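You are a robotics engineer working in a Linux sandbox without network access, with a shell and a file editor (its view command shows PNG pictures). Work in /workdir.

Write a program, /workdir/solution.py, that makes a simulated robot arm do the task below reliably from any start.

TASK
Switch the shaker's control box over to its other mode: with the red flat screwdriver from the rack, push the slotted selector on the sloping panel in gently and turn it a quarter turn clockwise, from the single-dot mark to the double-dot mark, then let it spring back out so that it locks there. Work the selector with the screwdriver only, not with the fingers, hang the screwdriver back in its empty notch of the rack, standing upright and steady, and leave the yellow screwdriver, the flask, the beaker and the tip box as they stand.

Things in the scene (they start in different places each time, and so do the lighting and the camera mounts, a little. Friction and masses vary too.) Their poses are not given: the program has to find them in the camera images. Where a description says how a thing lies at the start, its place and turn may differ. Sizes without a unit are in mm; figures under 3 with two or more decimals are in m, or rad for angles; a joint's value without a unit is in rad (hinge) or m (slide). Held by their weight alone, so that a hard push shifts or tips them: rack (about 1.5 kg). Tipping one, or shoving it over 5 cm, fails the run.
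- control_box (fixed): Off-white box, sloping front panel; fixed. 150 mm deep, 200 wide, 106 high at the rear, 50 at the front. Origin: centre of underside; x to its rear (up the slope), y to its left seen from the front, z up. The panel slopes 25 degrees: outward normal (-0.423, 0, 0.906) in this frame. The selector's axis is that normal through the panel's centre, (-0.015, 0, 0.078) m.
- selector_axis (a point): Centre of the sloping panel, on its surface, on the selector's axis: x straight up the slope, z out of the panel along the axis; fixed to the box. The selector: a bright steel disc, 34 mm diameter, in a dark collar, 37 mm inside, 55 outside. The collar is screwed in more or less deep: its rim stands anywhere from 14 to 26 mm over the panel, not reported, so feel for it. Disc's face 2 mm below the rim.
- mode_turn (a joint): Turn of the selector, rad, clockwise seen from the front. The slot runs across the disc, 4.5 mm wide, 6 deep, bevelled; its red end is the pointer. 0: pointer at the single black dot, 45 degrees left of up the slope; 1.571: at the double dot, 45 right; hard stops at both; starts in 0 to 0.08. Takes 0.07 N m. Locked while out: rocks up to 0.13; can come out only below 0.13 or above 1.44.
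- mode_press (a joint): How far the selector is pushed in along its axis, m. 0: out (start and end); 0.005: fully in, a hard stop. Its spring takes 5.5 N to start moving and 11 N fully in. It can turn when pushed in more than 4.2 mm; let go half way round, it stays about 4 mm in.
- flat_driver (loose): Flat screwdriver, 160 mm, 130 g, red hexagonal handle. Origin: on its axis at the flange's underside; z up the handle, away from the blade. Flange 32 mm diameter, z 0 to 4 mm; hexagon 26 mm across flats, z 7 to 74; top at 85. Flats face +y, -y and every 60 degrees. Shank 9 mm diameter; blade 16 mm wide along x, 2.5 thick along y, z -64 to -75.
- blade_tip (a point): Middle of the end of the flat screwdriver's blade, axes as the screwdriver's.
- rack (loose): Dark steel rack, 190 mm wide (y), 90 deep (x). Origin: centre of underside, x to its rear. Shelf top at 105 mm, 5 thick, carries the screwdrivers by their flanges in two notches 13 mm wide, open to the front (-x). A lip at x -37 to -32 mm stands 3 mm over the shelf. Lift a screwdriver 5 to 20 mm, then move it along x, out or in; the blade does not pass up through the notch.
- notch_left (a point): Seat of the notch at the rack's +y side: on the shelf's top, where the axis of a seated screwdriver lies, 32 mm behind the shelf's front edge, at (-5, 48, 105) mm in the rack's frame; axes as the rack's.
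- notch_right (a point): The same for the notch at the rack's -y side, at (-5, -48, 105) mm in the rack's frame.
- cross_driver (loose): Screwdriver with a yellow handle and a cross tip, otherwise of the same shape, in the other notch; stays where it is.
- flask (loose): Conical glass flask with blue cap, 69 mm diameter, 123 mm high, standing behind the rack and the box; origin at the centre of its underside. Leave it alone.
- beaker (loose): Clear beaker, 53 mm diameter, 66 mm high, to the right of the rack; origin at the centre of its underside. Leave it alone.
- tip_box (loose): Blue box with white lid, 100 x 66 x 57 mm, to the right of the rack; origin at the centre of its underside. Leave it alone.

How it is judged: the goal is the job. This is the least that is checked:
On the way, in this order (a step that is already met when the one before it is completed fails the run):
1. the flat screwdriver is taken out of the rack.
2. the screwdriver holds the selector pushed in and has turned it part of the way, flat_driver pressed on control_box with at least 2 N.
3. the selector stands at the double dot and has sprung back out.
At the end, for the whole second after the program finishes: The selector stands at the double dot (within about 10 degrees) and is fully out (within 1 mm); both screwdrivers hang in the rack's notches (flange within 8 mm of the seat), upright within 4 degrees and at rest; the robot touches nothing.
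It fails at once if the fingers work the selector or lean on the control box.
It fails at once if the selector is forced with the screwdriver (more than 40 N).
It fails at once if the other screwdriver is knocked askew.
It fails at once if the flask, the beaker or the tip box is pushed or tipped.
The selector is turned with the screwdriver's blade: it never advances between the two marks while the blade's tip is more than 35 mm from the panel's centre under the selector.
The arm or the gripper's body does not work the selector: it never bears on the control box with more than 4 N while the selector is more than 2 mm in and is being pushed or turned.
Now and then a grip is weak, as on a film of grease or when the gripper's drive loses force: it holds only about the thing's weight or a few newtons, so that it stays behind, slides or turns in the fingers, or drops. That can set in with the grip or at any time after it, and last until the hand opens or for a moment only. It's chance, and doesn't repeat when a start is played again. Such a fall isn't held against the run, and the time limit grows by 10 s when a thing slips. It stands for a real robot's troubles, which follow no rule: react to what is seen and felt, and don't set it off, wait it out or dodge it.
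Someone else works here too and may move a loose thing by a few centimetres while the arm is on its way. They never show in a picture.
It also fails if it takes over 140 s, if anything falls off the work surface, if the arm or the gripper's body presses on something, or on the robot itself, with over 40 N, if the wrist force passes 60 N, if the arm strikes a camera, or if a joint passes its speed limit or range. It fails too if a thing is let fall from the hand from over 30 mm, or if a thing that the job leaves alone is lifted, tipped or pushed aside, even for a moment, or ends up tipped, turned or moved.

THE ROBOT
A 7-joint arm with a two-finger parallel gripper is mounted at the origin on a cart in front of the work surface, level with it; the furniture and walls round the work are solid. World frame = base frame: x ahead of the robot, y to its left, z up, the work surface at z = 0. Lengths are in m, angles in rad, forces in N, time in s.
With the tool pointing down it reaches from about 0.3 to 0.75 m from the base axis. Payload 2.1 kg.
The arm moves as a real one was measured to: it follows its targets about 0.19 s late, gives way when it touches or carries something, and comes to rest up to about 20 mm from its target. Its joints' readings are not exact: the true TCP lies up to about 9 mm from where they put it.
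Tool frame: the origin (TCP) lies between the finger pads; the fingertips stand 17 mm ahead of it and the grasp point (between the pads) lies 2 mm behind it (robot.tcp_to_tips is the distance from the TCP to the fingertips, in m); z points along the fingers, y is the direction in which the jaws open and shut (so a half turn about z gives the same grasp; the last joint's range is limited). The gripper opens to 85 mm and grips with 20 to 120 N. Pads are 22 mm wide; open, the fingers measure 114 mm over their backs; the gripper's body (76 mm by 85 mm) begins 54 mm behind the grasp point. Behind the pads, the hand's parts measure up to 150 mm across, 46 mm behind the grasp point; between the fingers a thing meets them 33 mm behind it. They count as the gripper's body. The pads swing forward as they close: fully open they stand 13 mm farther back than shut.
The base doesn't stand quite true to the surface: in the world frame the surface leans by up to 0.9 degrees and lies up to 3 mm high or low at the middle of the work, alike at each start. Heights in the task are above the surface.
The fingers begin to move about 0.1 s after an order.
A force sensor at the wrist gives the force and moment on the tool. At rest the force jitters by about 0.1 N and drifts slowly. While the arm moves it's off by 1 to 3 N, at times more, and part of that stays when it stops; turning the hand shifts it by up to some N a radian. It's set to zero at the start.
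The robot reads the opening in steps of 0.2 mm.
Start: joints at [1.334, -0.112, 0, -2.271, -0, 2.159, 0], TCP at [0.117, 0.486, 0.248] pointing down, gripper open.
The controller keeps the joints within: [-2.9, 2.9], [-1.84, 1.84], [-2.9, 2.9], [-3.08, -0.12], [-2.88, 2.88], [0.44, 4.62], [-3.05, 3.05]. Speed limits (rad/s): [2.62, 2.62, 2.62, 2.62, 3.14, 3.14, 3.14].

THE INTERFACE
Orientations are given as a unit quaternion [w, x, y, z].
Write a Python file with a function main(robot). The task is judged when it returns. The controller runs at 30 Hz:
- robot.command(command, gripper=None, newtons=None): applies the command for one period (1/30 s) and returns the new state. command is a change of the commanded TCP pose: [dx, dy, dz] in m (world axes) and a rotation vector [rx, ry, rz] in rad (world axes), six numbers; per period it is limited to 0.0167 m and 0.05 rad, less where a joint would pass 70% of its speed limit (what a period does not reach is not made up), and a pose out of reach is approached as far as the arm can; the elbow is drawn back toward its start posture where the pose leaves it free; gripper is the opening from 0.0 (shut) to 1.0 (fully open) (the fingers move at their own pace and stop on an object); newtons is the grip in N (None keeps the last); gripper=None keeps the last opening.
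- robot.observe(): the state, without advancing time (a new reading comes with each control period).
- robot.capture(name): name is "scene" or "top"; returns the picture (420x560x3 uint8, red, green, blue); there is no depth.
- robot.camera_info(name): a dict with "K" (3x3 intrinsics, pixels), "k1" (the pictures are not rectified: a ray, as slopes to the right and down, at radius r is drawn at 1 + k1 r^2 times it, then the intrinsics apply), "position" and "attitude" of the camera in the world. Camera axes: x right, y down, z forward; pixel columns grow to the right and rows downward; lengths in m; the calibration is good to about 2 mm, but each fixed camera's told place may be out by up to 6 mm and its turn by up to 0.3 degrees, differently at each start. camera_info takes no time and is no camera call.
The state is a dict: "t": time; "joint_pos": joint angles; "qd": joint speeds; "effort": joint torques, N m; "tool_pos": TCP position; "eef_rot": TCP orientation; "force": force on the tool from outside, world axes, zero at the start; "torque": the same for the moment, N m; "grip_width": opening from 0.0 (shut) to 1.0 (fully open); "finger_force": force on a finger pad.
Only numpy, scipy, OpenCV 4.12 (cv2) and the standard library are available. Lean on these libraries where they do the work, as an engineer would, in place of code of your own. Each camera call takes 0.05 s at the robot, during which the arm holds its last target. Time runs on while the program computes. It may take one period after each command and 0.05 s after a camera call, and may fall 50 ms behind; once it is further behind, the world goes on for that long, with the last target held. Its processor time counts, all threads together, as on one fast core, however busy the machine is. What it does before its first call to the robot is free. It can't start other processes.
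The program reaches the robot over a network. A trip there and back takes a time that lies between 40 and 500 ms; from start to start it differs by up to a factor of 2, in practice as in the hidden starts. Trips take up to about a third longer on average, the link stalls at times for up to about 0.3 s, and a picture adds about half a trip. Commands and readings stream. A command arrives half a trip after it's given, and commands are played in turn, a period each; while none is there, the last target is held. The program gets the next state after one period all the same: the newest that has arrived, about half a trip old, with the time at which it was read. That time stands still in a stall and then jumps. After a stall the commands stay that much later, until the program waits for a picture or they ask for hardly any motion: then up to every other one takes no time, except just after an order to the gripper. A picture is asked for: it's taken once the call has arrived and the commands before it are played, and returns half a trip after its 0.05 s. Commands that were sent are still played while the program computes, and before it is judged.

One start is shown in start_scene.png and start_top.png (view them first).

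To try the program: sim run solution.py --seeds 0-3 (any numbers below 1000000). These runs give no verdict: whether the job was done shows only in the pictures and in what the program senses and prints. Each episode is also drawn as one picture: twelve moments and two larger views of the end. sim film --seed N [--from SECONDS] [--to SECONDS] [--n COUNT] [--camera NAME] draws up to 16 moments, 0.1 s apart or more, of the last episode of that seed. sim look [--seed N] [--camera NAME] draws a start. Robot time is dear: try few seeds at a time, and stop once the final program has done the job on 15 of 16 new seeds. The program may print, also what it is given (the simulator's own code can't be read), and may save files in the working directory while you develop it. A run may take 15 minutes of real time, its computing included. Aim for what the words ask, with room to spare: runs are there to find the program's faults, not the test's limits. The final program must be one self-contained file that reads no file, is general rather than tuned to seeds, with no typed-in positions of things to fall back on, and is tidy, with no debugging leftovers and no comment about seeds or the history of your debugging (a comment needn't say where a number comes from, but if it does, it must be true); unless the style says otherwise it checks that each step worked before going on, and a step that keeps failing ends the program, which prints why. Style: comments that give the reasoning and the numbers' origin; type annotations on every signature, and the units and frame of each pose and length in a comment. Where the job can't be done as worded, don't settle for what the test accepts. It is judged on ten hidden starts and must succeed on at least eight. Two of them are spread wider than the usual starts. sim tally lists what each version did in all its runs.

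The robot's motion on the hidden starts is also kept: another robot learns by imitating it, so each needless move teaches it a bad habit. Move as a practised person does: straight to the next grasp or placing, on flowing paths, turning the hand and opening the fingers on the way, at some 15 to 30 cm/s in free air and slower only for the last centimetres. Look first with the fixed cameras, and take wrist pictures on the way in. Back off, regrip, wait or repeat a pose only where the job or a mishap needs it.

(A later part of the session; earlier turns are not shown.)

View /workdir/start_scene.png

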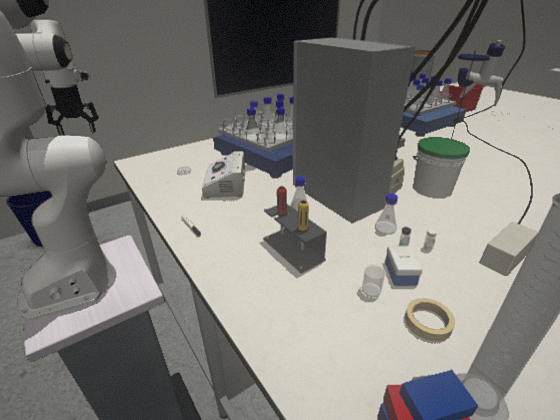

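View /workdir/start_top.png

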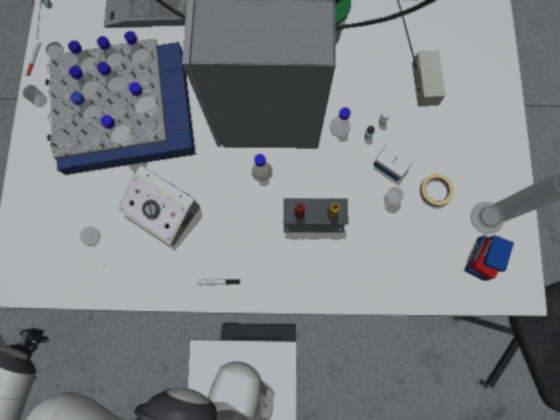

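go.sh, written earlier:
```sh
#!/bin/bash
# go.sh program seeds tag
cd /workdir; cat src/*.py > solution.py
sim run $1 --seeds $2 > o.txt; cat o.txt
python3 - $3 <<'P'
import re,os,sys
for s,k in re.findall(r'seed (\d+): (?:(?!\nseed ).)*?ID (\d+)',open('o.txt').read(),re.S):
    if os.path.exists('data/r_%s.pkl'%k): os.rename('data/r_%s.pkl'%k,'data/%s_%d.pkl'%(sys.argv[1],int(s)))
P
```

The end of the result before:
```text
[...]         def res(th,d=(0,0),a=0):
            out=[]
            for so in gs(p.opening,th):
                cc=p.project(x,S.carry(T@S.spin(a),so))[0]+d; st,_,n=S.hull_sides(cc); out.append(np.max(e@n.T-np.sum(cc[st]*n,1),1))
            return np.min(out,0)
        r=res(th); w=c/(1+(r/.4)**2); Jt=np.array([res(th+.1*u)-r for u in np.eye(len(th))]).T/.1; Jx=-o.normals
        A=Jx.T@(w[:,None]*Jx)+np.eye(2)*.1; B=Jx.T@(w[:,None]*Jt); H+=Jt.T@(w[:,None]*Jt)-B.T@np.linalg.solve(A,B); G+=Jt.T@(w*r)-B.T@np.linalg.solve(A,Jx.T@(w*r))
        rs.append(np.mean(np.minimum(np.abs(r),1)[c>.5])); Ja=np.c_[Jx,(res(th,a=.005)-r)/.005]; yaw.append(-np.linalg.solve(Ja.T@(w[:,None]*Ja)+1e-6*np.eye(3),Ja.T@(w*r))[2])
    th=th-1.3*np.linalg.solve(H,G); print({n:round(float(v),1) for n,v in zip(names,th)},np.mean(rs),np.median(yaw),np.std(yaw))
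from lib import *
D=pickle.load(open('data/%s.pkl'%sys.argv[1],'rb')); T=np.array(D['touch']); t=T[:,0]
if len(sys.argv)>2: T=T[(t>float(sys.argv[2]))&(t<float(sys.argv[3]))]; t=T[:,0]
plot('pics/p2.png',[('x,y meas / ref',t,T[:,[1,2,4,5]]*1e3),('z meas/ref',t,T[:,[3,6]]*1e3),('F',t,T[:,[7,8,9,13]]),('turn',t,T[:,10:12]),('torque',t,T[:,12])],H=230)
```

```bash
cd /workdir && export OMP_NUM_THREADS=1 && cat > dev/bias2.py <<'P'
from lib import *
from pv import pics
import copy
exec(open('dev/bias.py').read().split('R=[]')[0].split('import copy')[1])
R=[]
for f in sys.argv[1:]:
    D=pickle.load(open('data/%s.pkl'%f,'rb')); P=pics(f); t0=D['touch'][0][0]
    P=[p for p in P if p.t<t0]
    if [p.name[0] for p in P[:7]]!=list('tstssts'): print(f,'skip'); continue
    s=S.Scene(); s.survey(P[0],P[1]); s.follow_hand(P[2:4]); s.follow_rack(P[2:4]); s.hangs_in_notch(P[3]); s.belief.constrain(lambda x:x[...,31:37][...,3:5],.002)
    L=D['log']; k=[i for i,l in enumerate(L) if l[2]['finger_force']>45][0]+3; q=np.array(L[k][2]['joint_pos'])
    off=lambda x:(S.inverse(s.seat_pose(x))@s.driver_pose(x,q))[...,:3,3]
    slack=np.hypot((0.002,0.0013,0.0005),off(s.state)/2); o=off(s.state)*(1,0,1); s.held=S.inverse(S.GRASP); s.belief.reset(S.DRIVER,0,(0.004,0.0002,0.004,0.002,0.015,0.005)); s.belief.constrain(lambda x:off(x)-o,slack)
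    s.follow_hand(P[4:5]); s.follow_held(P[4],False)
    s.held=P[6].scene.held; s.follow_hand(P[5:7]); s.follow_held(P[6],False)
    last=[p for p in pics(f) if p.t>t0][0].scene; s.held=last.held
    r=felt(s,D); print(f,r,felt(last,D),s.state[S.RIM]*1e3,(s.state[S.JOINT_ERROR]-S.JOINT_OFFSET)*1e3, s.state[S.DRIVER]*1e3); R.append(r)
print(np.mean(R,0),np.std(R,0))
P
python3 dev/bias2.py t4_4 t5_5 t5_6 t5_7 t5_8 t5_9 t5_11 t5_12
```

```text
t4_4 [ 1.47 -0.14  0.79] [ 3.   -0.74  0.73] [18.04] [ 0.02 -0.63 -0.15 -2.2   0.51  0.8   0.03] [ 0.93  0.02 -2.12 -0.04 -6.18  0.01]
t5_5 [ 1.43  0.99 -0.49] [ 1.8   1.53 -0.52] [15.75] [ 0.49  1.61 -0.36 -0.74  1.26 -0.46  1.61] [ 2.46  0.01 -1.09 -0.01 -5.32  0.29]
t5_6 [0.22 1.02 1.1 ] [-0.02  0.63  1.09] [17.47] [ 0.79 -2.01  0.69 -1.13  1.57  1.71  2.27] [ 0.43 -0.07 -0.86  0.52  2.29  0.13]
t5_7 [0.58 2.22 0.59] [0.56 1.76 0.43] [18.84] [ 0.02 -1.35  0.44 -0.92  1.19  1.36  2.24] [ 1.49 -0.03 -1.51  0.23  1.73  0.09]
t5_8 [ 1.15  1.82 -0.06] [ 0.7   1.22 -0.29] [17.04] [ 0.84  1.67  0.99  0.33  0.54  0.2  -2.57] [-0.26  0.   -1.19 -0.14 -5.91  0.11]
t5_9 [ 1.57  1.22 -0.69] [ 1.9   1.16 -0.78] [18.86] [ 0.37  3.13  1.35  1.46 -1.15  0.17 -2.06] [ 1.02  0.01 -0.57 -0.03 -8.32 -0.11]
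t5_11 [1.   0.01 1.65] [ 1.95 -0.52  1.18] [18.] [ 0.42  0.5  -0.02 -0.89 -0.28  0.85 -1.21] [ 0.47  0.   -1.21 -0.01 -5.25  0.09]
Traceback (most recent call last):
  File "/workdir/dev/bias2.py", line 17, in <module>
    r=felt(s,D); print(f,r,felt(last,D),s.state[S.RIM]*1e3,(s.state[S.JOINT_ERROR]-S.JOINT_OFFSET)*1e3, s.state[S.DRIVER]*1e3); R.append(r)
  File "<string>", line 8, in felt
numpy.linalg.LinAlgError: 1-dimensional array given. Array must be two-dimensional
```

```bash
cd /workdir && export OMP_NUM_THREADS=1 && python3 - <<'P'
import sys; sys.path.insert(0,'dev')
from ed import *
edit('src/d_job.py','''            if arm.stale < 3 and not PRESS - 1.5 < force < PRESS + 2.5:  # a slow correction of the push
                touch.newtons = float(np.clip(touch.newtons + PERIOD * 0.8 * (PRESS - force), 8, 20))
''','''            # A slow correction of the push. Too little would lock the selector, a few N too many do no harm.
            shortfall = np.clip(force, PRESS - 0.5, PRESS + 6) - force
            if arm.stale < 3:
                touch.newtons = float(np.clip(touch.newtons + 1.5 * PERIOD * shortfall, 10, 22))
''')
edit('src/b_vision.py','self.reset(SURFACE, (0.0005, 0.003, -0.002)','self.reset(SURFACE, (0.001, 0.002, -0.003)')
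P
dev/go.sh dev/t2.py 20-23 t6
```

```text
seed 20: ran (54.69 s, 1.02 s of it while the program computed)
  peaks (forces smoothed over 0.04 s; joint_speed as a share of its limit): {'wrist_N': 27.32, 'joint_speed': 0.36}
  printed:
    ID 519898
    selector 0.020000000000000018 -1 [0.42 0.14 0.15]
    moved False [ 0.49 -0.3   0.45] [-1.54 -0.34 -1.41  0.16  1.82  0.87  2.43]
    grip 24.894847775175645 88.23262247831735 [ 0.1   0.13 -0.99] [ 0.59  1.02  0.51  0.65 -0.29  4.55] 8.8917
    lifted False [ 0.98  0.01  0.12 -0.08  0.59  0.14] [ 3.86 -0.96 11.6 ] 88.41641126884497
    blade [178.16 184.28 186.33] [ 1.4  -0.    0.17  0.06 -4.17  0.28] 16.1833 -0.5565810060102953
    landed [-0.98 -0.06 -2.06] [-0.73  0.56  2.82] 18.2333
    drop [ 0.83  3.92 -4.05] [ 0.    4.8  -2.86] [ 0.04 -3.07  0.02] 19.275
    pressed [ -1.48   3.81 -12.93] [-1.03 -0.53 15.39] 20.1833
    turned False 1.716753001026406 0.09595661574364824 [  1.87   5.69 -13.13] [-2.07  0.61 19.61] 22.8333
    released 5.803882662230003 [ 1.47  4.87 -7.23] 23.975
    front False False 1.5600000000000003 [ 0.92 -0.01  0.29 -0.05  1.55  0.32] [-61.82   1.12  12.37] 29.675
    set [-2.63 -0.1  -1.1 ] [0.01 0.23 1.34] 32.6
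    seated [ -1.48   0.1   -0.54  16.33 -60.24  -0.01] 34.5167
    moved False [ 0.49 -0.3   0.45] [ 0.28  0.3  -2.26  1.14  4.08  1.8   4.78]
    grip 24.726639344262296 88.2624617248257 [ 0.2  -0.03  0.48] [-1.05 -0.3  -2.   -3.09  4.48 -7.41] 37.6917
    set [-0.21  0.66  1.46] [-0.75 -0.29  1.07] 38.6583
    seated [  0.1    0.53  -0.37  23.26 -78.01  -0.01] 40.5667
    moved False [ 0.49 -0.3   0.45] [ 0.39  0.47 -2.36  1.24  4.74  2.08  5.33]
    grip 24.726639344262296 88.16921001300216 [-0.23  0.07  0.86] [-1.7  -0.62 -0.9  -2.85  4.9  -7.33] 43.7083
    set [ 0.15  0.7  -0.71] [-0.76 -0.03  0.96] 45.05
    seated [  0.6   -0.07  -0.5   16.31 -71.27  -0.01] 46.9083
    moved False [ 0.49 -0.3   0.45] [ 0.39  0.4  -2.36  1.22  5.2   2.34  5.46]
    grip 24.726639344262296 88.25196426361799 [-0.05  0.22  0.91] [-1.9  -1.09 -0.25 -2.74  3.92 -7.45] 49.975
    set [-1.06  0.62 -0.59] [-0.44 -0.23  0.87] 51.2583
    seated [ -0.38  -0.43  -0.58  10.91 -55.4   -0.01] 53.1417
    The selector is locked at the double dot and the screwdriver hangs in its notch.
seed 21: ran (35.17 s, 0.61 s of it while the program computed)
  peaks (forces smoothed over 0.04 s; joint_speed as a share of its limit): {'wrist_N': 18.61, 'joint_speed': 0.53}
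  printed:
    ID 264154
    selector 0.060000000000000026 -1 [0.48 0.29 0.14]
    moved False [ 0.51 -0.16 -0.01] [ 0.53 -0.86  0.49  0.85  0.64 -0.46  1.05]
    grip 24.894847775175645 88.22656855624075 [-0.3  -0.24  0.25] [ 0.36  0.63 -0.25  0.83 -0.23  0.99] 8.6833
    lifted False [-0.91  0.01 -0.23 -0.11 11.71  0.04] [ 1.72  1.01 12.24] 88.28943456499871
    blade [45.8  38.43 63.55] [-0.41  0.03 -0.13 -0.2  10.62  0.18] 15.95 0.04824527816340003
    landed [-1.27  1.58 -3.79] [0.27 1.79 0.87] 18.5917
    pressed [ -0.55   1.72 -11.71] [ 0.22  0.5  13.24] 19.7417
    turned False 1.6618743487210297 0.09486134264684831 [  3.29   5.59 -11.68] [ 0.67  1.26 17.59] 22.35
    released 5.499095343171792 [ 4.19  5.06 -5.49] 23.6667
    front False False 1.5707963267948966 [-0.5   0.01 -0.12 -0.12 18.47  0.16] [-62.02  -1.45  13.48] 28.7
    set [-3.11 -0.19  0.08] [-0.59 -0.21  1.  ] 31.5417
    seated [ -1.74   0.55  -0.01  13.54 -29.93  -0.  ] 33.575
    The selector is locked at the double dot and the screwdriver hangs in its notch.
seed 22: ran (42.19 s, 1.03 s of it while the program computed)
  peaks (forces smoothed over 0.04 s; joint_speed as a share of its limit): {'wrist_N': 20.51, 'joint_speed': 0.41}
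  printed:
    ID 940056
    selector 0.060000000000000026 1 [0.57 0.18 0.55]
    moved False [ 0.52 -0.25  0.38] [ 0.6   0.5   0.64 -1.33  0.3  -1.34 -1.46]
    grip 24.894847775175645 88.60781526325809 [-0.54  0.3   2.25] [-0.35 -0.24 -0.67  1.18  0.18 -4.48] 8.975
    lifted False [ 0.48 -0.02 -0.97  0.08 -0.23  0.01] [ 3.03 -0.35 11.98] 88.26946668987148
    blade [75.62 61.45 36.55] [ 0.71  0.03 -0.86 -0.2  -0.99  0.01] 15.8 -0.5367695196677973
    landed [-1.03  1.1  -3.71] [-0.44 -0.04 -0.05] 18.1
    pressed [  0.32   0.92 -11.23] [-0.71 -0.44 13.94] 19.0917
    turned False 1.6561885256161062 0.08806563169753842 [  1.1    0.9  -10.93] [-0.92  0.84 15.73] 21.7167
    released 6.190381102431003 [ 1.55 -0.47 -4.77] 23.05
    24.0 s: the screwdriver ran into something
    stock [ 0.97  0.   -0.8  -0.02 -2.43  0.01] [137.58 302.42  91.32] 88.54162805596388 False
    front False False 1.5400000000000003 [ 0.83  0.02 -0.89 -0.1  -3.78  0.03] [-63.12  -1.26  14.29] 28.95
    set [-3.4  -0.73 -0.02] [-0.27  0.1   1.21] 31.8667
    seated [ -0.21  -0.13  -0.37  28.64 -67.27   0.01] 33.8583
    moved False [ 0.52 -0.26  0.38] [-0.32  0.95 -0.07 -1.11  0.43 -0.99 -4.82]
    grip 24.894847775175645 88.09177073722822 [-0.49  0.06  2.29] [-0.61 -0.08 -1.16 -1.08  2.1  -4.34] 37.4667
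    set [0.84 1.35 0.7 ] [0.54 1.15 1.21] 38.55
    seated [  2.66  -0.02  -0.24  15.83 -53.91   0.01] 40.4917
    The selector is locked at the double dot and the screwdriver hangs in its notch.
seed 23: ran (44.07 s, 0.99 s of it while the program computed)
  peaks (forces smoothed over 0.04 s; joint_speed as a share of its limit): {'wrist_N': 19.09, 'joint_speed': 0.53}
  printed:
    ID 113100
    selector 0.08000000000000004 1 [ 0.53  0.23 -0.46]
    moved False [ 0.61 -0.16  0.14] [-2.06  0.6  -1.87 -0.94  1.38 -0.39  2.15]
    grip 24.894847775175645 88.44237984158099 [-0.21 -0.05  0.09] [-0.08  0.83  0.98  0.21 -0.35  0.66] 8.3083
    lifted False [ 0.34  0.02  1.1  -0.1   1.28 -0.01] [2.34 1.17 9.9 ] 88.25628081802279
    10.1 s: the screwdriver ran into something
    stock [ 0.18  0.02  1.16 -0.12  2.53 -0.02] [ 2.45  1.03 10.1 ] 88.25924245174974 True
    set [-2.37  1.31  0.06] [-0.68 -0.07  2.05] 12.025
    seated [-2.13  0.66  0.17 -0.34  8.09 -0.  ] 14.0833
    moved False [ 0.61 -0.16  0.14] [-3.33  0.43 -3.15 -0.51  2.22  0.47  4.44]
    grip 24.894847775175645 88.70076737366617 [-0.37  0.26  0.62] [-1.01  0.88 -0.18 -0.74  2.1   2.94] 17.3417
    lifted False [ 1.31  0.02 -0.08 -0.09  2.3  -0.02] [ 2.37  0.61 11.81] 88.25150731019676
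    blade [45.   40.75 58.02] [ 1.52  0.03  0.01 -0.23 -1.17  0.12] 24.3667 -0.6387385531625704
    blade [45.69 60.33 64.58] [ 1.65  0.06 -0.03 -0.44  3.07  0.17] 26.2417 0.02463697294044998
    landed [ 0.6  -0.57  0.66] [-0.59 -0.47  3.21] 28.3667
    pressed [ -0.33   1.52 -10.97] [ 0.52 -0.33 13.19] 29.55
    turned False 1.7146407008798352 0.04602894690170222 [ -1.18   0.65 -10.86] [ 1.42  0.81 15.21] 32.1667
    released 5.72380541397946 [-0.16  1.08 -4.8 ] 33.3083
    front False False 1.5600000000000003 [ 1.25  0.04 -0.16 -0.43 12.08  0.12] [-60.09   0.59  13.14] 37.5333
    set [-1.09  0.96  0.78] [-0.07 -0.1   1.21] 40.4083
    seated [-1.34  0.71  0.17 10.16  1.64 -0.  ] 42.525
    The selector is locked at the double dot and the screwdriver hangs in its notch.
seed 20 drawn, picture: /workdir/pics/film_45_20.png
seed 21 drawn, picture: /workdir/pics/film_45_21.png
seed 22 drawn, picture: /workdir/pics/film_45_22.png
seed 23 drawn, picture: /workdir/pics/film_45_23.png
4 run
```

```bash
cd /workdir && export OMP_NUM_THREADS=1 && cat > dev/sv.py <<'P'
from lib import *
from pv import pics
import copy
ims=[]
for f in sys.argv[1:]:
    P=pics(f)
    for i in (1,3,len(P)-1):
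        p=P[i]; s=copy.deepcopy(P[max(i,2)].scene); s.backdrop={'top':P[0],'scene':P[1]}; s.seat_driver()
        if i>1: s.follow_hand([p]); s.follow_rack([p])
        s.hangs_in_notch(p); x=s.state; print(f,i,x[S.DRIVER]*1e3,np.sqrt(np.diag(s.belief.cov))[S.DRIVER]*1e3)
        c=s.seat_pose(x)[:3,3]+(0,0,.025)
        ims+=[overlay(p,x,[],c,30,5,.7),overlay(p,x,[s.handle_sighting(p,0),s.yellow_sighting(p,0)],c,30,5,.7)]
cv2.imwrite('pics/m.png',mont(ims,6))
P
python3 dev/sv.py t6_20 t6_21 t6_22 t6_23; python3 dev/bias2.py t6_20 t6_21 t6_22
```

View /workdir/pics/m.png

```text
t6_20 1 [  0.75   0.73  -0.32  11.31 -29.31  -0.01] [ 1.57  0.77  0.95 10.7  23.07  1.  ]
t6_20 3 [  1.3    0.89  -0.28  18.62 -51.72  -0.01] [ 1.52  0.75  0.95 10.64 21.47  1.  ]
t6_20 18 [ -0.38  -0.43  -0.58  10.91 -55.4   -0.01] [ 1.46  0.71  0.95 10.66 21.42  1.  ]
t6_21 1 [ 0.19  0.43  0.   11.49 -2.78 -0.  ] [ 1.17  1.1   0.87 20.21 17.63  1.  ]
t6_21 3 [  0.05   0.47   0.02  16.24 -12.94  -0.  ] [ 1.13  1.09  0.86 19.24 16.69  1.  ]
t6_21 9 [ -1.74   0.55  -0.01  13.54 -29.93  -0.  ] [ 1.08  1.08  0.86 19.18 16.52  1.  ]
t6_22 1 [  1.92   0.13  -0.02   9.61 -36.59  -0.  ] [ 1.6   0.95  0.92 15.82 24.67  1.  ]
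t6_22 3 [  2.58   0.26  -0.02  15.51 -58.05   0.  ] [ 1.56  0.93  0.92 14.92 23.25  1.  ]
t6_22 13 [  2.66  -0.02  -0.24  15.83 -53.91   0.01] [ 1.53  0.9   0.91 14.76 23.38  1.  ]
t6_23 1 [-0.2   0.24  0.14  2.29 18.22 -0.  ] [ 1.51  1.15  0.85 24.01 26.85  1.  ]
t6_23 3 [-0.19  0.3   0.13  5.65 16.42 -0.  ] [ 1.47  1.15  0.85 24.09 26.83  1.  ]
t6_23 15 [-1.34  0.71  0.17 10.16  1.64 -0.  ] [ 1.41  1.14  0.84 22.55 24.92  1.  ]
t6_20 [ 6.15  1.23 -0.95] [ 6.15  1.23 -0.95] [21.55] [ 0.62  0.41 -2.07  0.85  3.01  1.72  3.71] [ 1.4  -0.    0.17  0.06 -4.17  0.28]
t6_21 [ 3.35  1.74 -0.81] [ 3.35  1.74 -0.81] [15.97] [ 0.59 -0.36 -0.56  2.13  1.31  0.99  2.2 ] [-0.41  0.03 -0.13 -0.2  10.62  0.18]
t6_22 [0.86 0.13 0.19] [0.86 0.13 0.19] [17.76] [-0.19  0.26 -0.09 -0.78  0.5  -0.47 -2.97] [ 0.71  0.03 -0.86 -0.2  -0.99  0.01]
[ 3.45  1.03 -0.52] [2.16 0.67 0.51]
```

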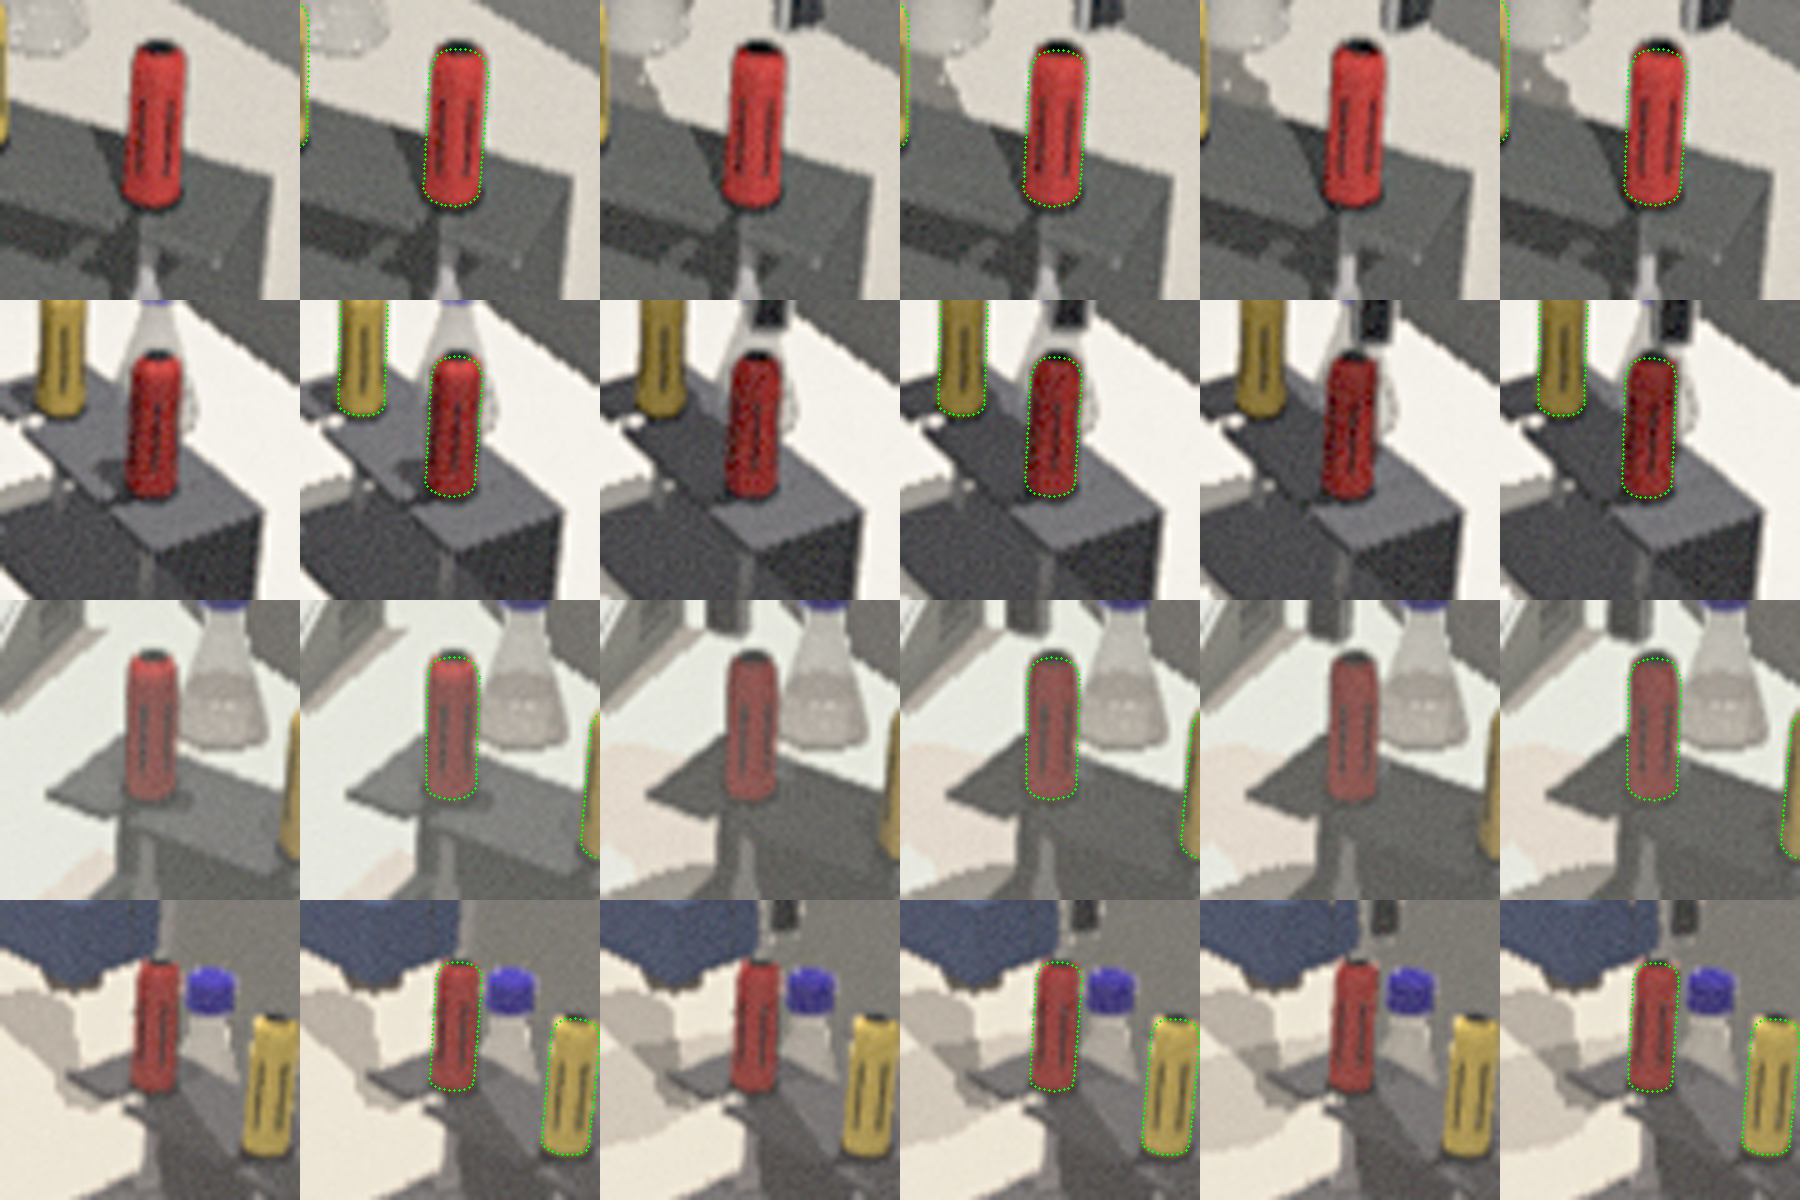

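```bash
cd /workdir && export OMP_NUM_THREADS=1 && python3 dev/tp.py t6_20 17 25; cat dev/lp.py; python3 dev/lp.py t6_22 21 27; cp pics/p.png pics/p3.png;  python3 dev/lp.py t6_23 7 12
```

View /workdir/pics/p2.png

View /workdir/pics/p3.png

View /workdir/pics/p.png

```text
from lib import *
D=pickle.load(open('data/%s.pkl'%sys.argv[1],'rb')); L=D['log']
t=np.array([l[2]['t'] for l in L]); G=np.array([l[0] for l in L])
from scipy.spatial.transform import Rotation as Rot
M=np.array([S.pose(l[2]['tool_pos'],Rot.from_quat(l[2]['eef_rot'],scalar_first=True).as_rotvec()) for l in L])
a,b=(float(sys.argv[2]),float(sys.argv[3])) if len(sys.argv)>2 else (0,999); k=(t>=a)&(t<=b)
E=[]
for i in range(len(L)):
    r=G[max(0,i-25):i+1]; j=np.argmin(np.sum((r[:,:3,3]-M[i,:3,3])**2,1)+.02*np.sum((r[:,:3,:3]-M[i,:3,:3])**2,(1,2))); E.append(S.gap(M[i],r[j]))
E=np.array(E); F=np.array([l[2]['force'] for l in L]); T=np.array([l[2]['torque'] for l in L])
v=np.linalg.norm(np.gradient(M[:,:3,3],axis=0),axis=1)*30
plot('pics/p.png',[('pos',t[k],(np.c_[M[:,:3,3],G[:,:3,3]]-np.tile(M[k][0,:3,3],2))[k]*1e3),('speed',t[k],np.clip(v[k],0,.5)),('err mm',t[k],np.clip(E[k,:3]*1e3,-6,6)),('err deg',t[k],np.clip(np.degrees(E[k,3:]),-3,3)),('F',t[k],F[k]),('M',t[k],T[k]),
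 ('width, ff',t[k],np.array([(l[2]['grip_width']*85,l[2]['finger_force']) for l in L])[k]),('trim',t[k],np.array([l[4] for l in L])[k]*1e3)],H=190)
```

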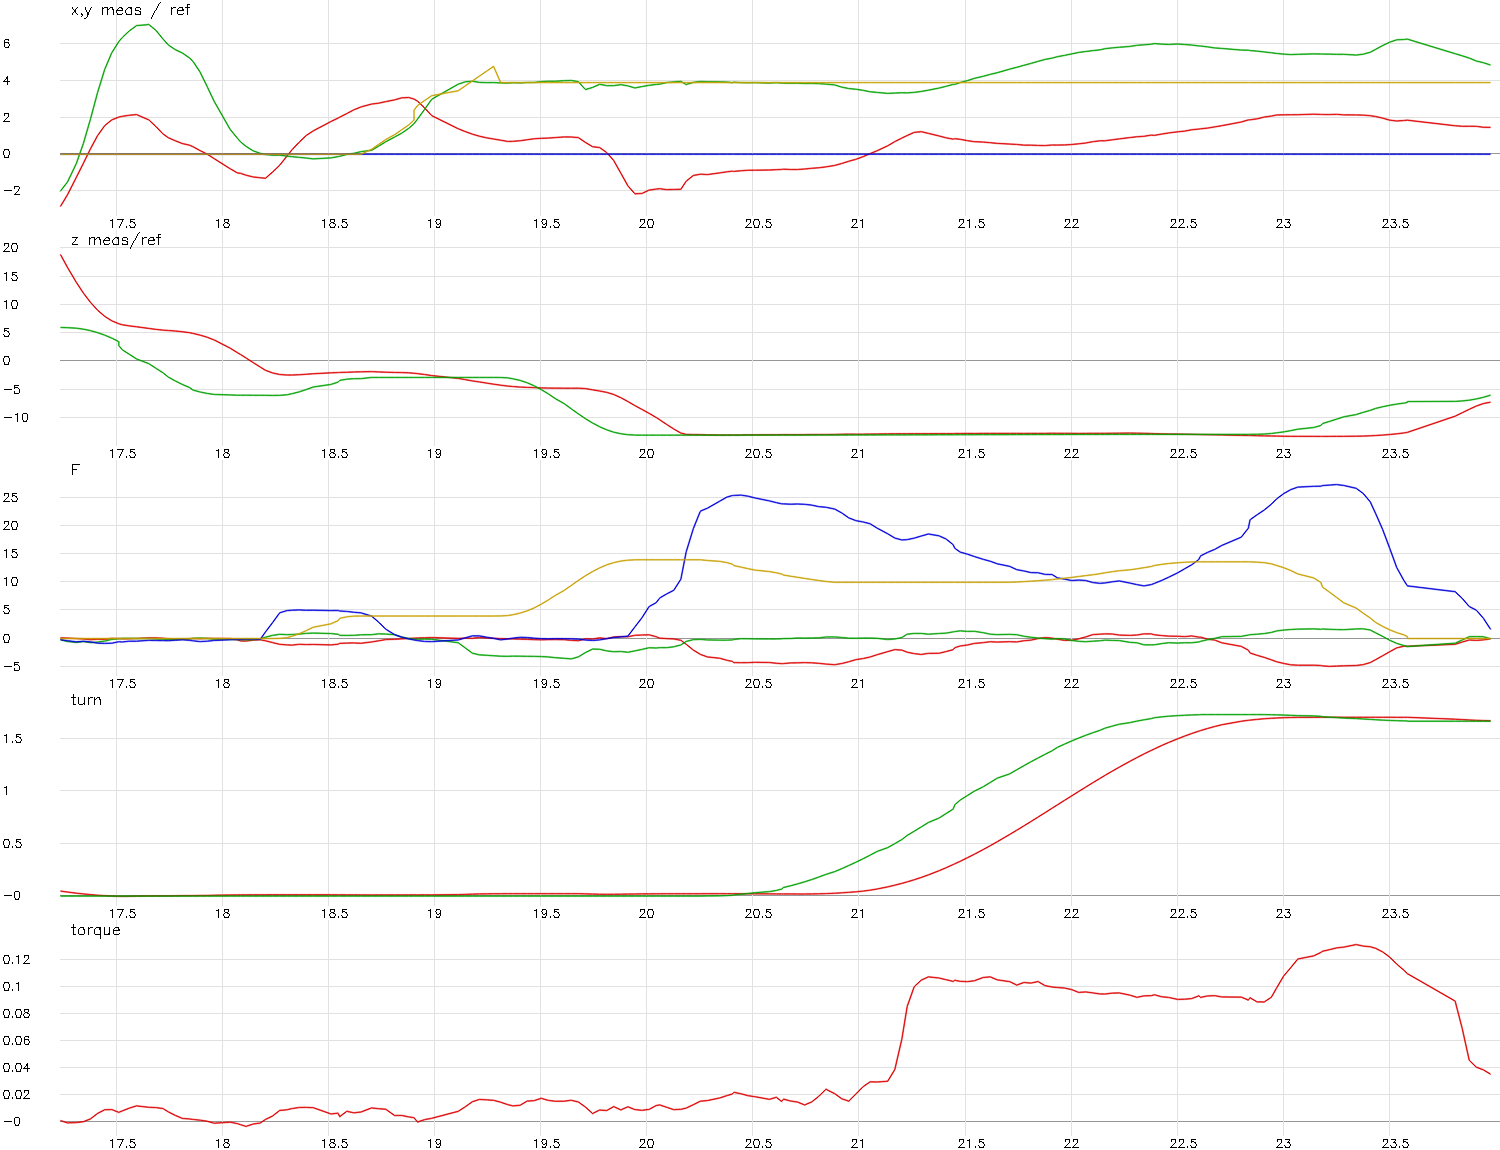

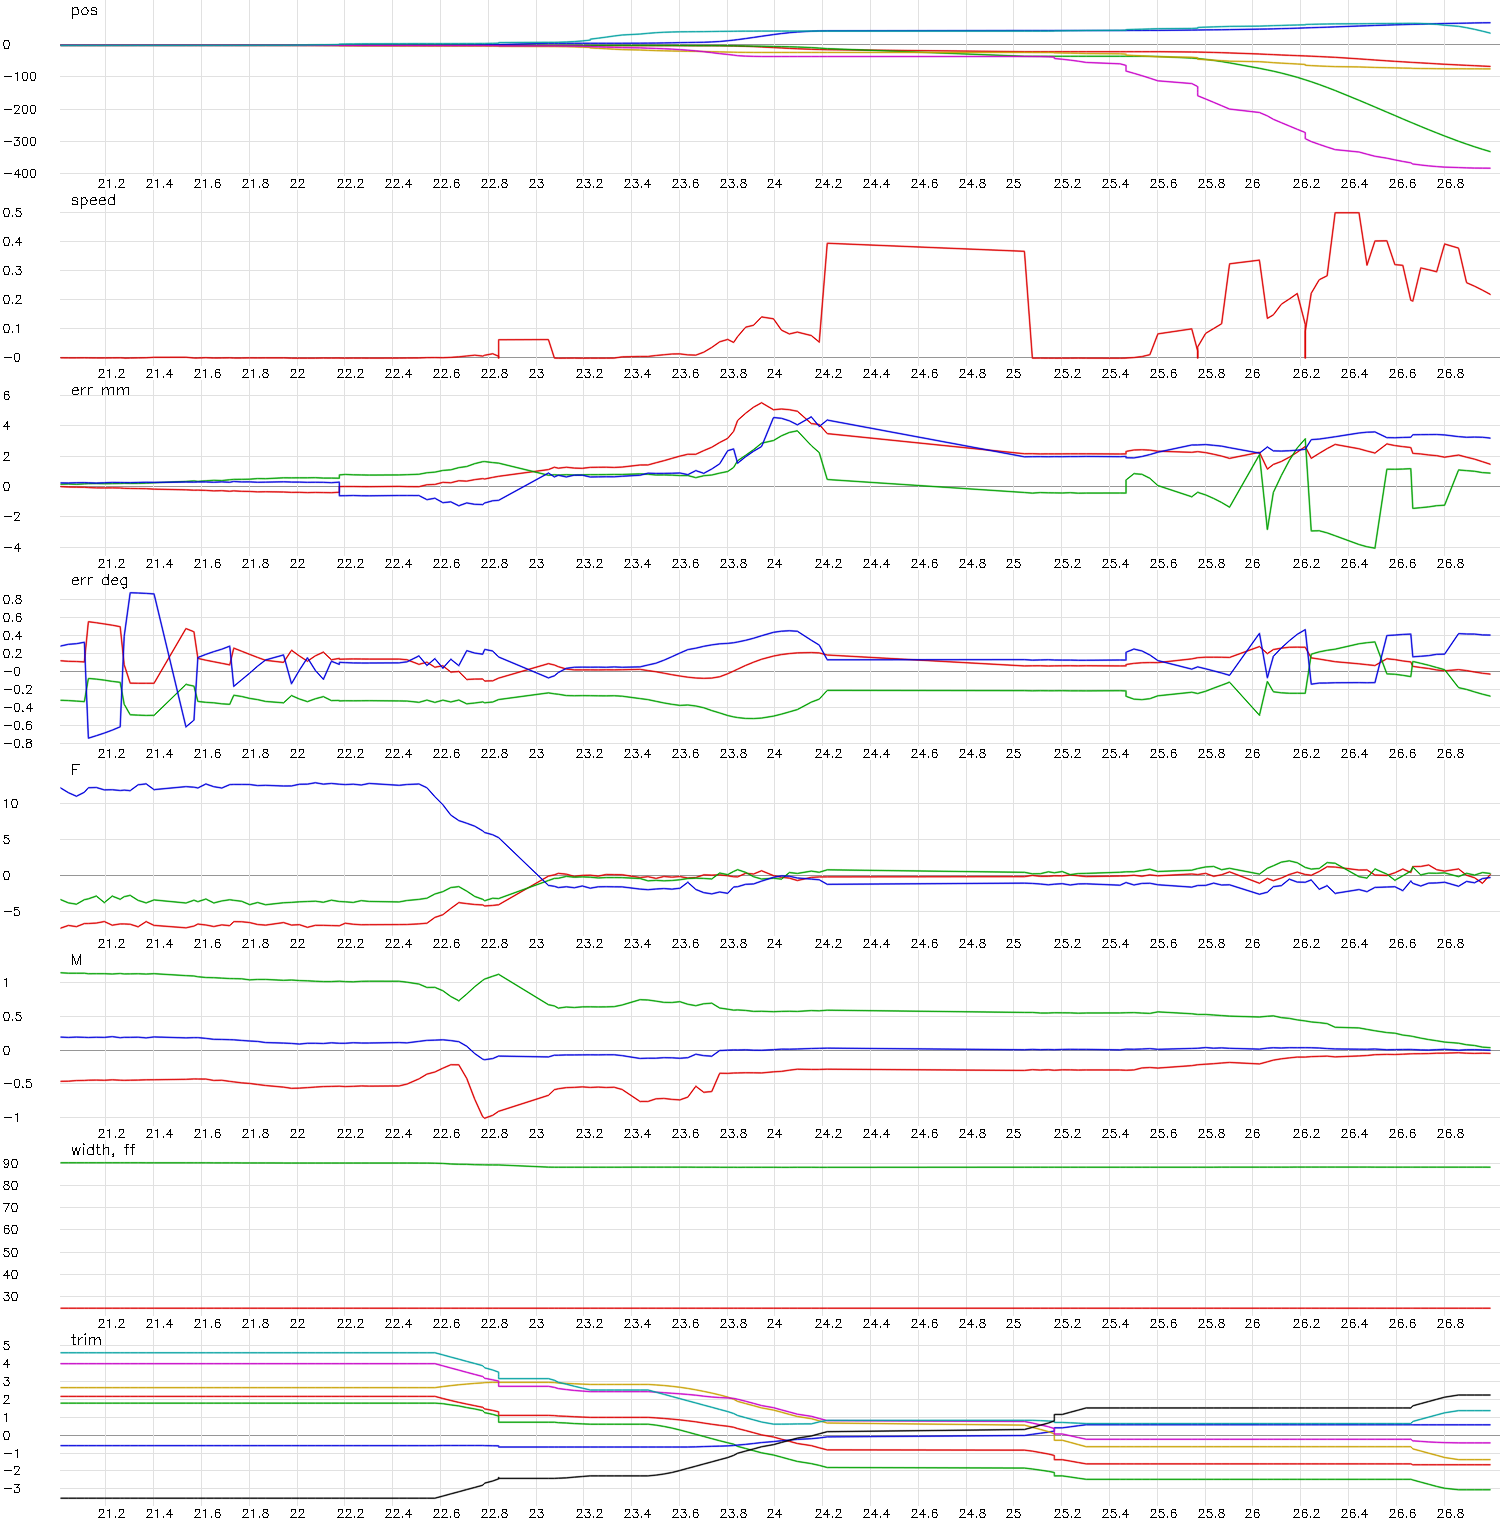

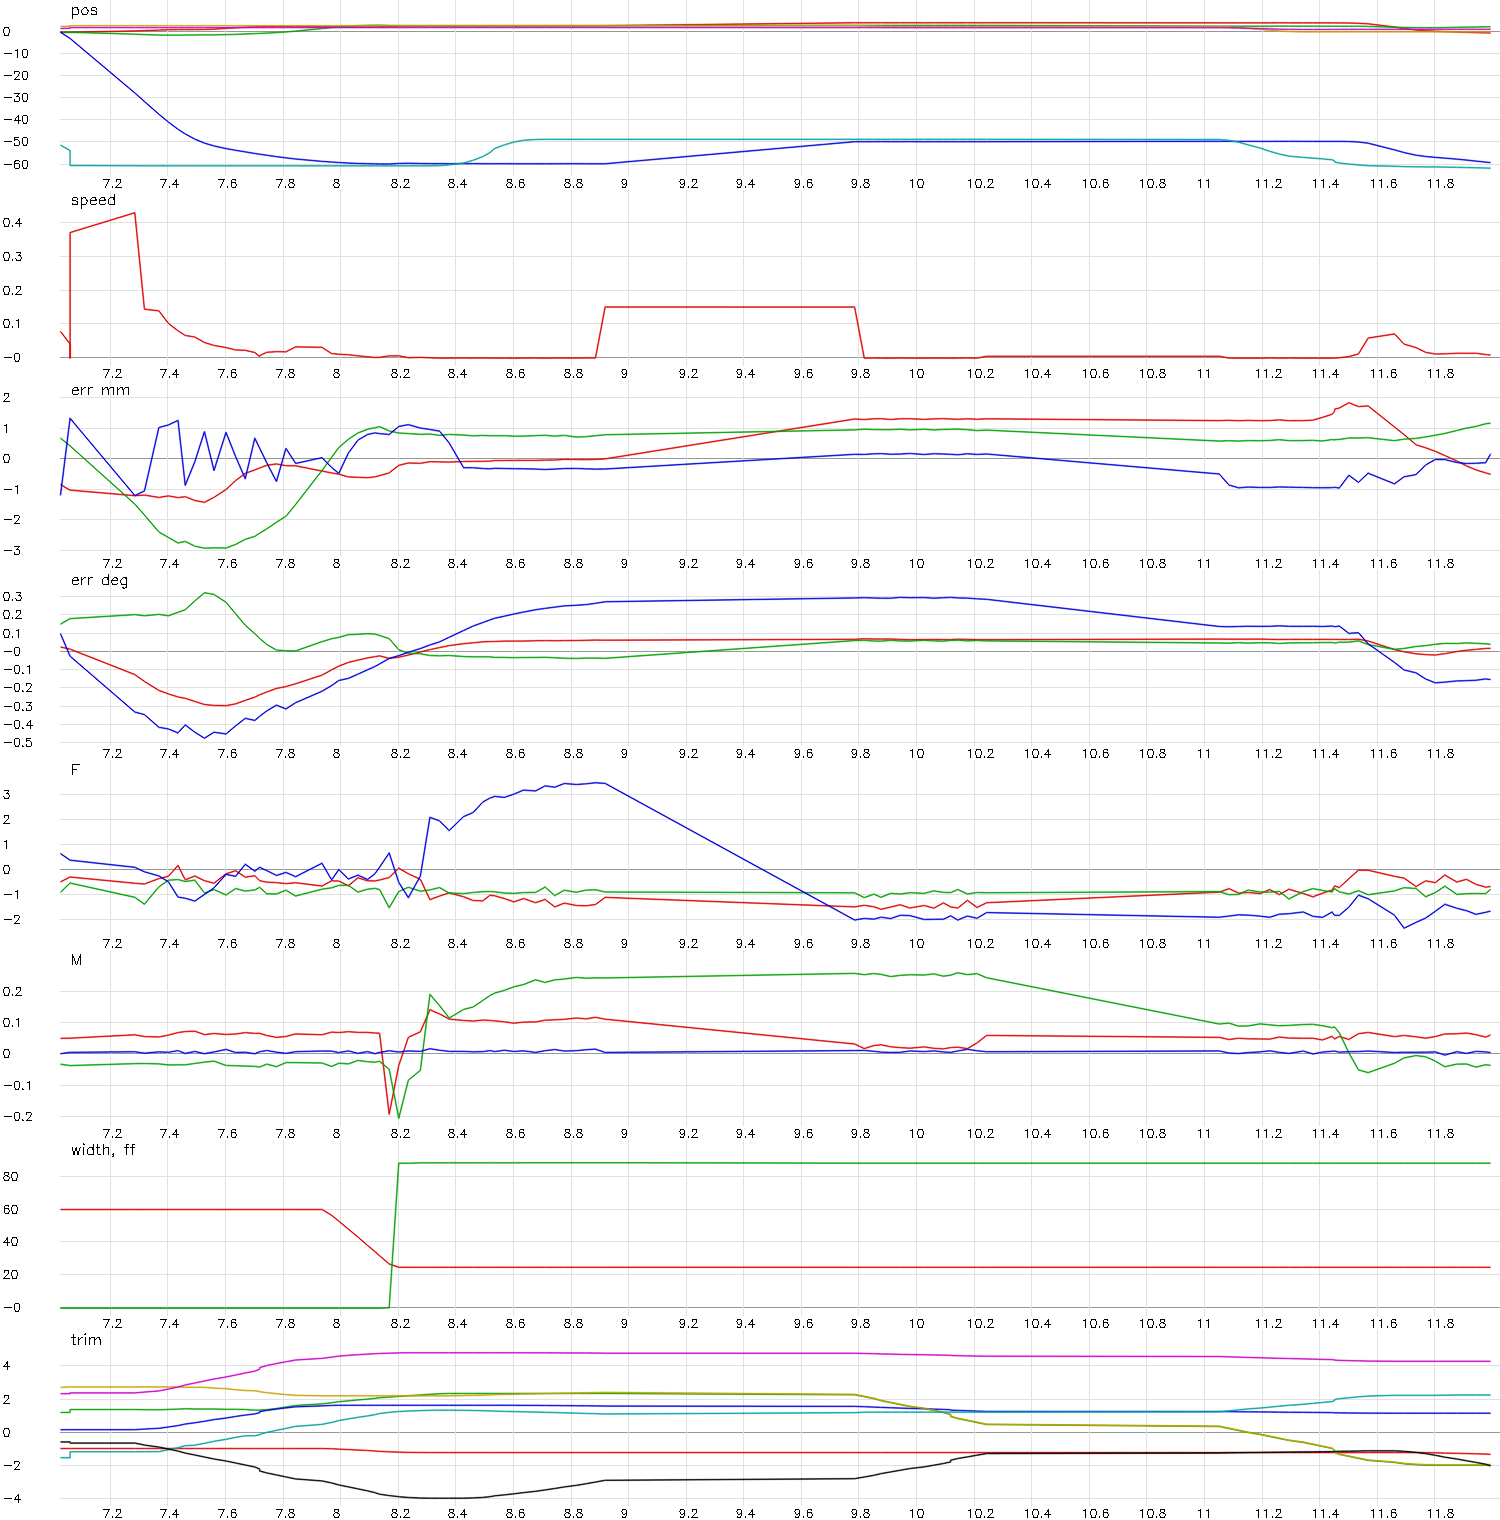

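```bash
cd /workdir && export OMP_NUM_THREADS=1 && cat > dev/fp.py <<'P'
from lib import *
rows=[]
for f in sys.argv[1:]:
    D=pickle.load(open('data/%s.pkl'%f,'rb')); T=np.array(D['touch']); i=np.argmax(T[:,13]>9); T=T[max(i-20,0):i+150]; T=T[T[:,0]<T[0,0]+7]
    rows.append((f,T[:,0]-T[0,0],np.c_[T[:,9],T[:,13],T[:,12]*100,(T[:,3]-T[:,3].min())*1e3,T[:,10]*10]))
plot('pics/p2.png',rows,H=150)
P
python3 dev/fp.py t5_5 t5_6 t5_7 t5_8 t5_9 t5_11 t5_12 t6_20 t6_21 t6_22 t6_23
```

View /workdir/pics/p2.png

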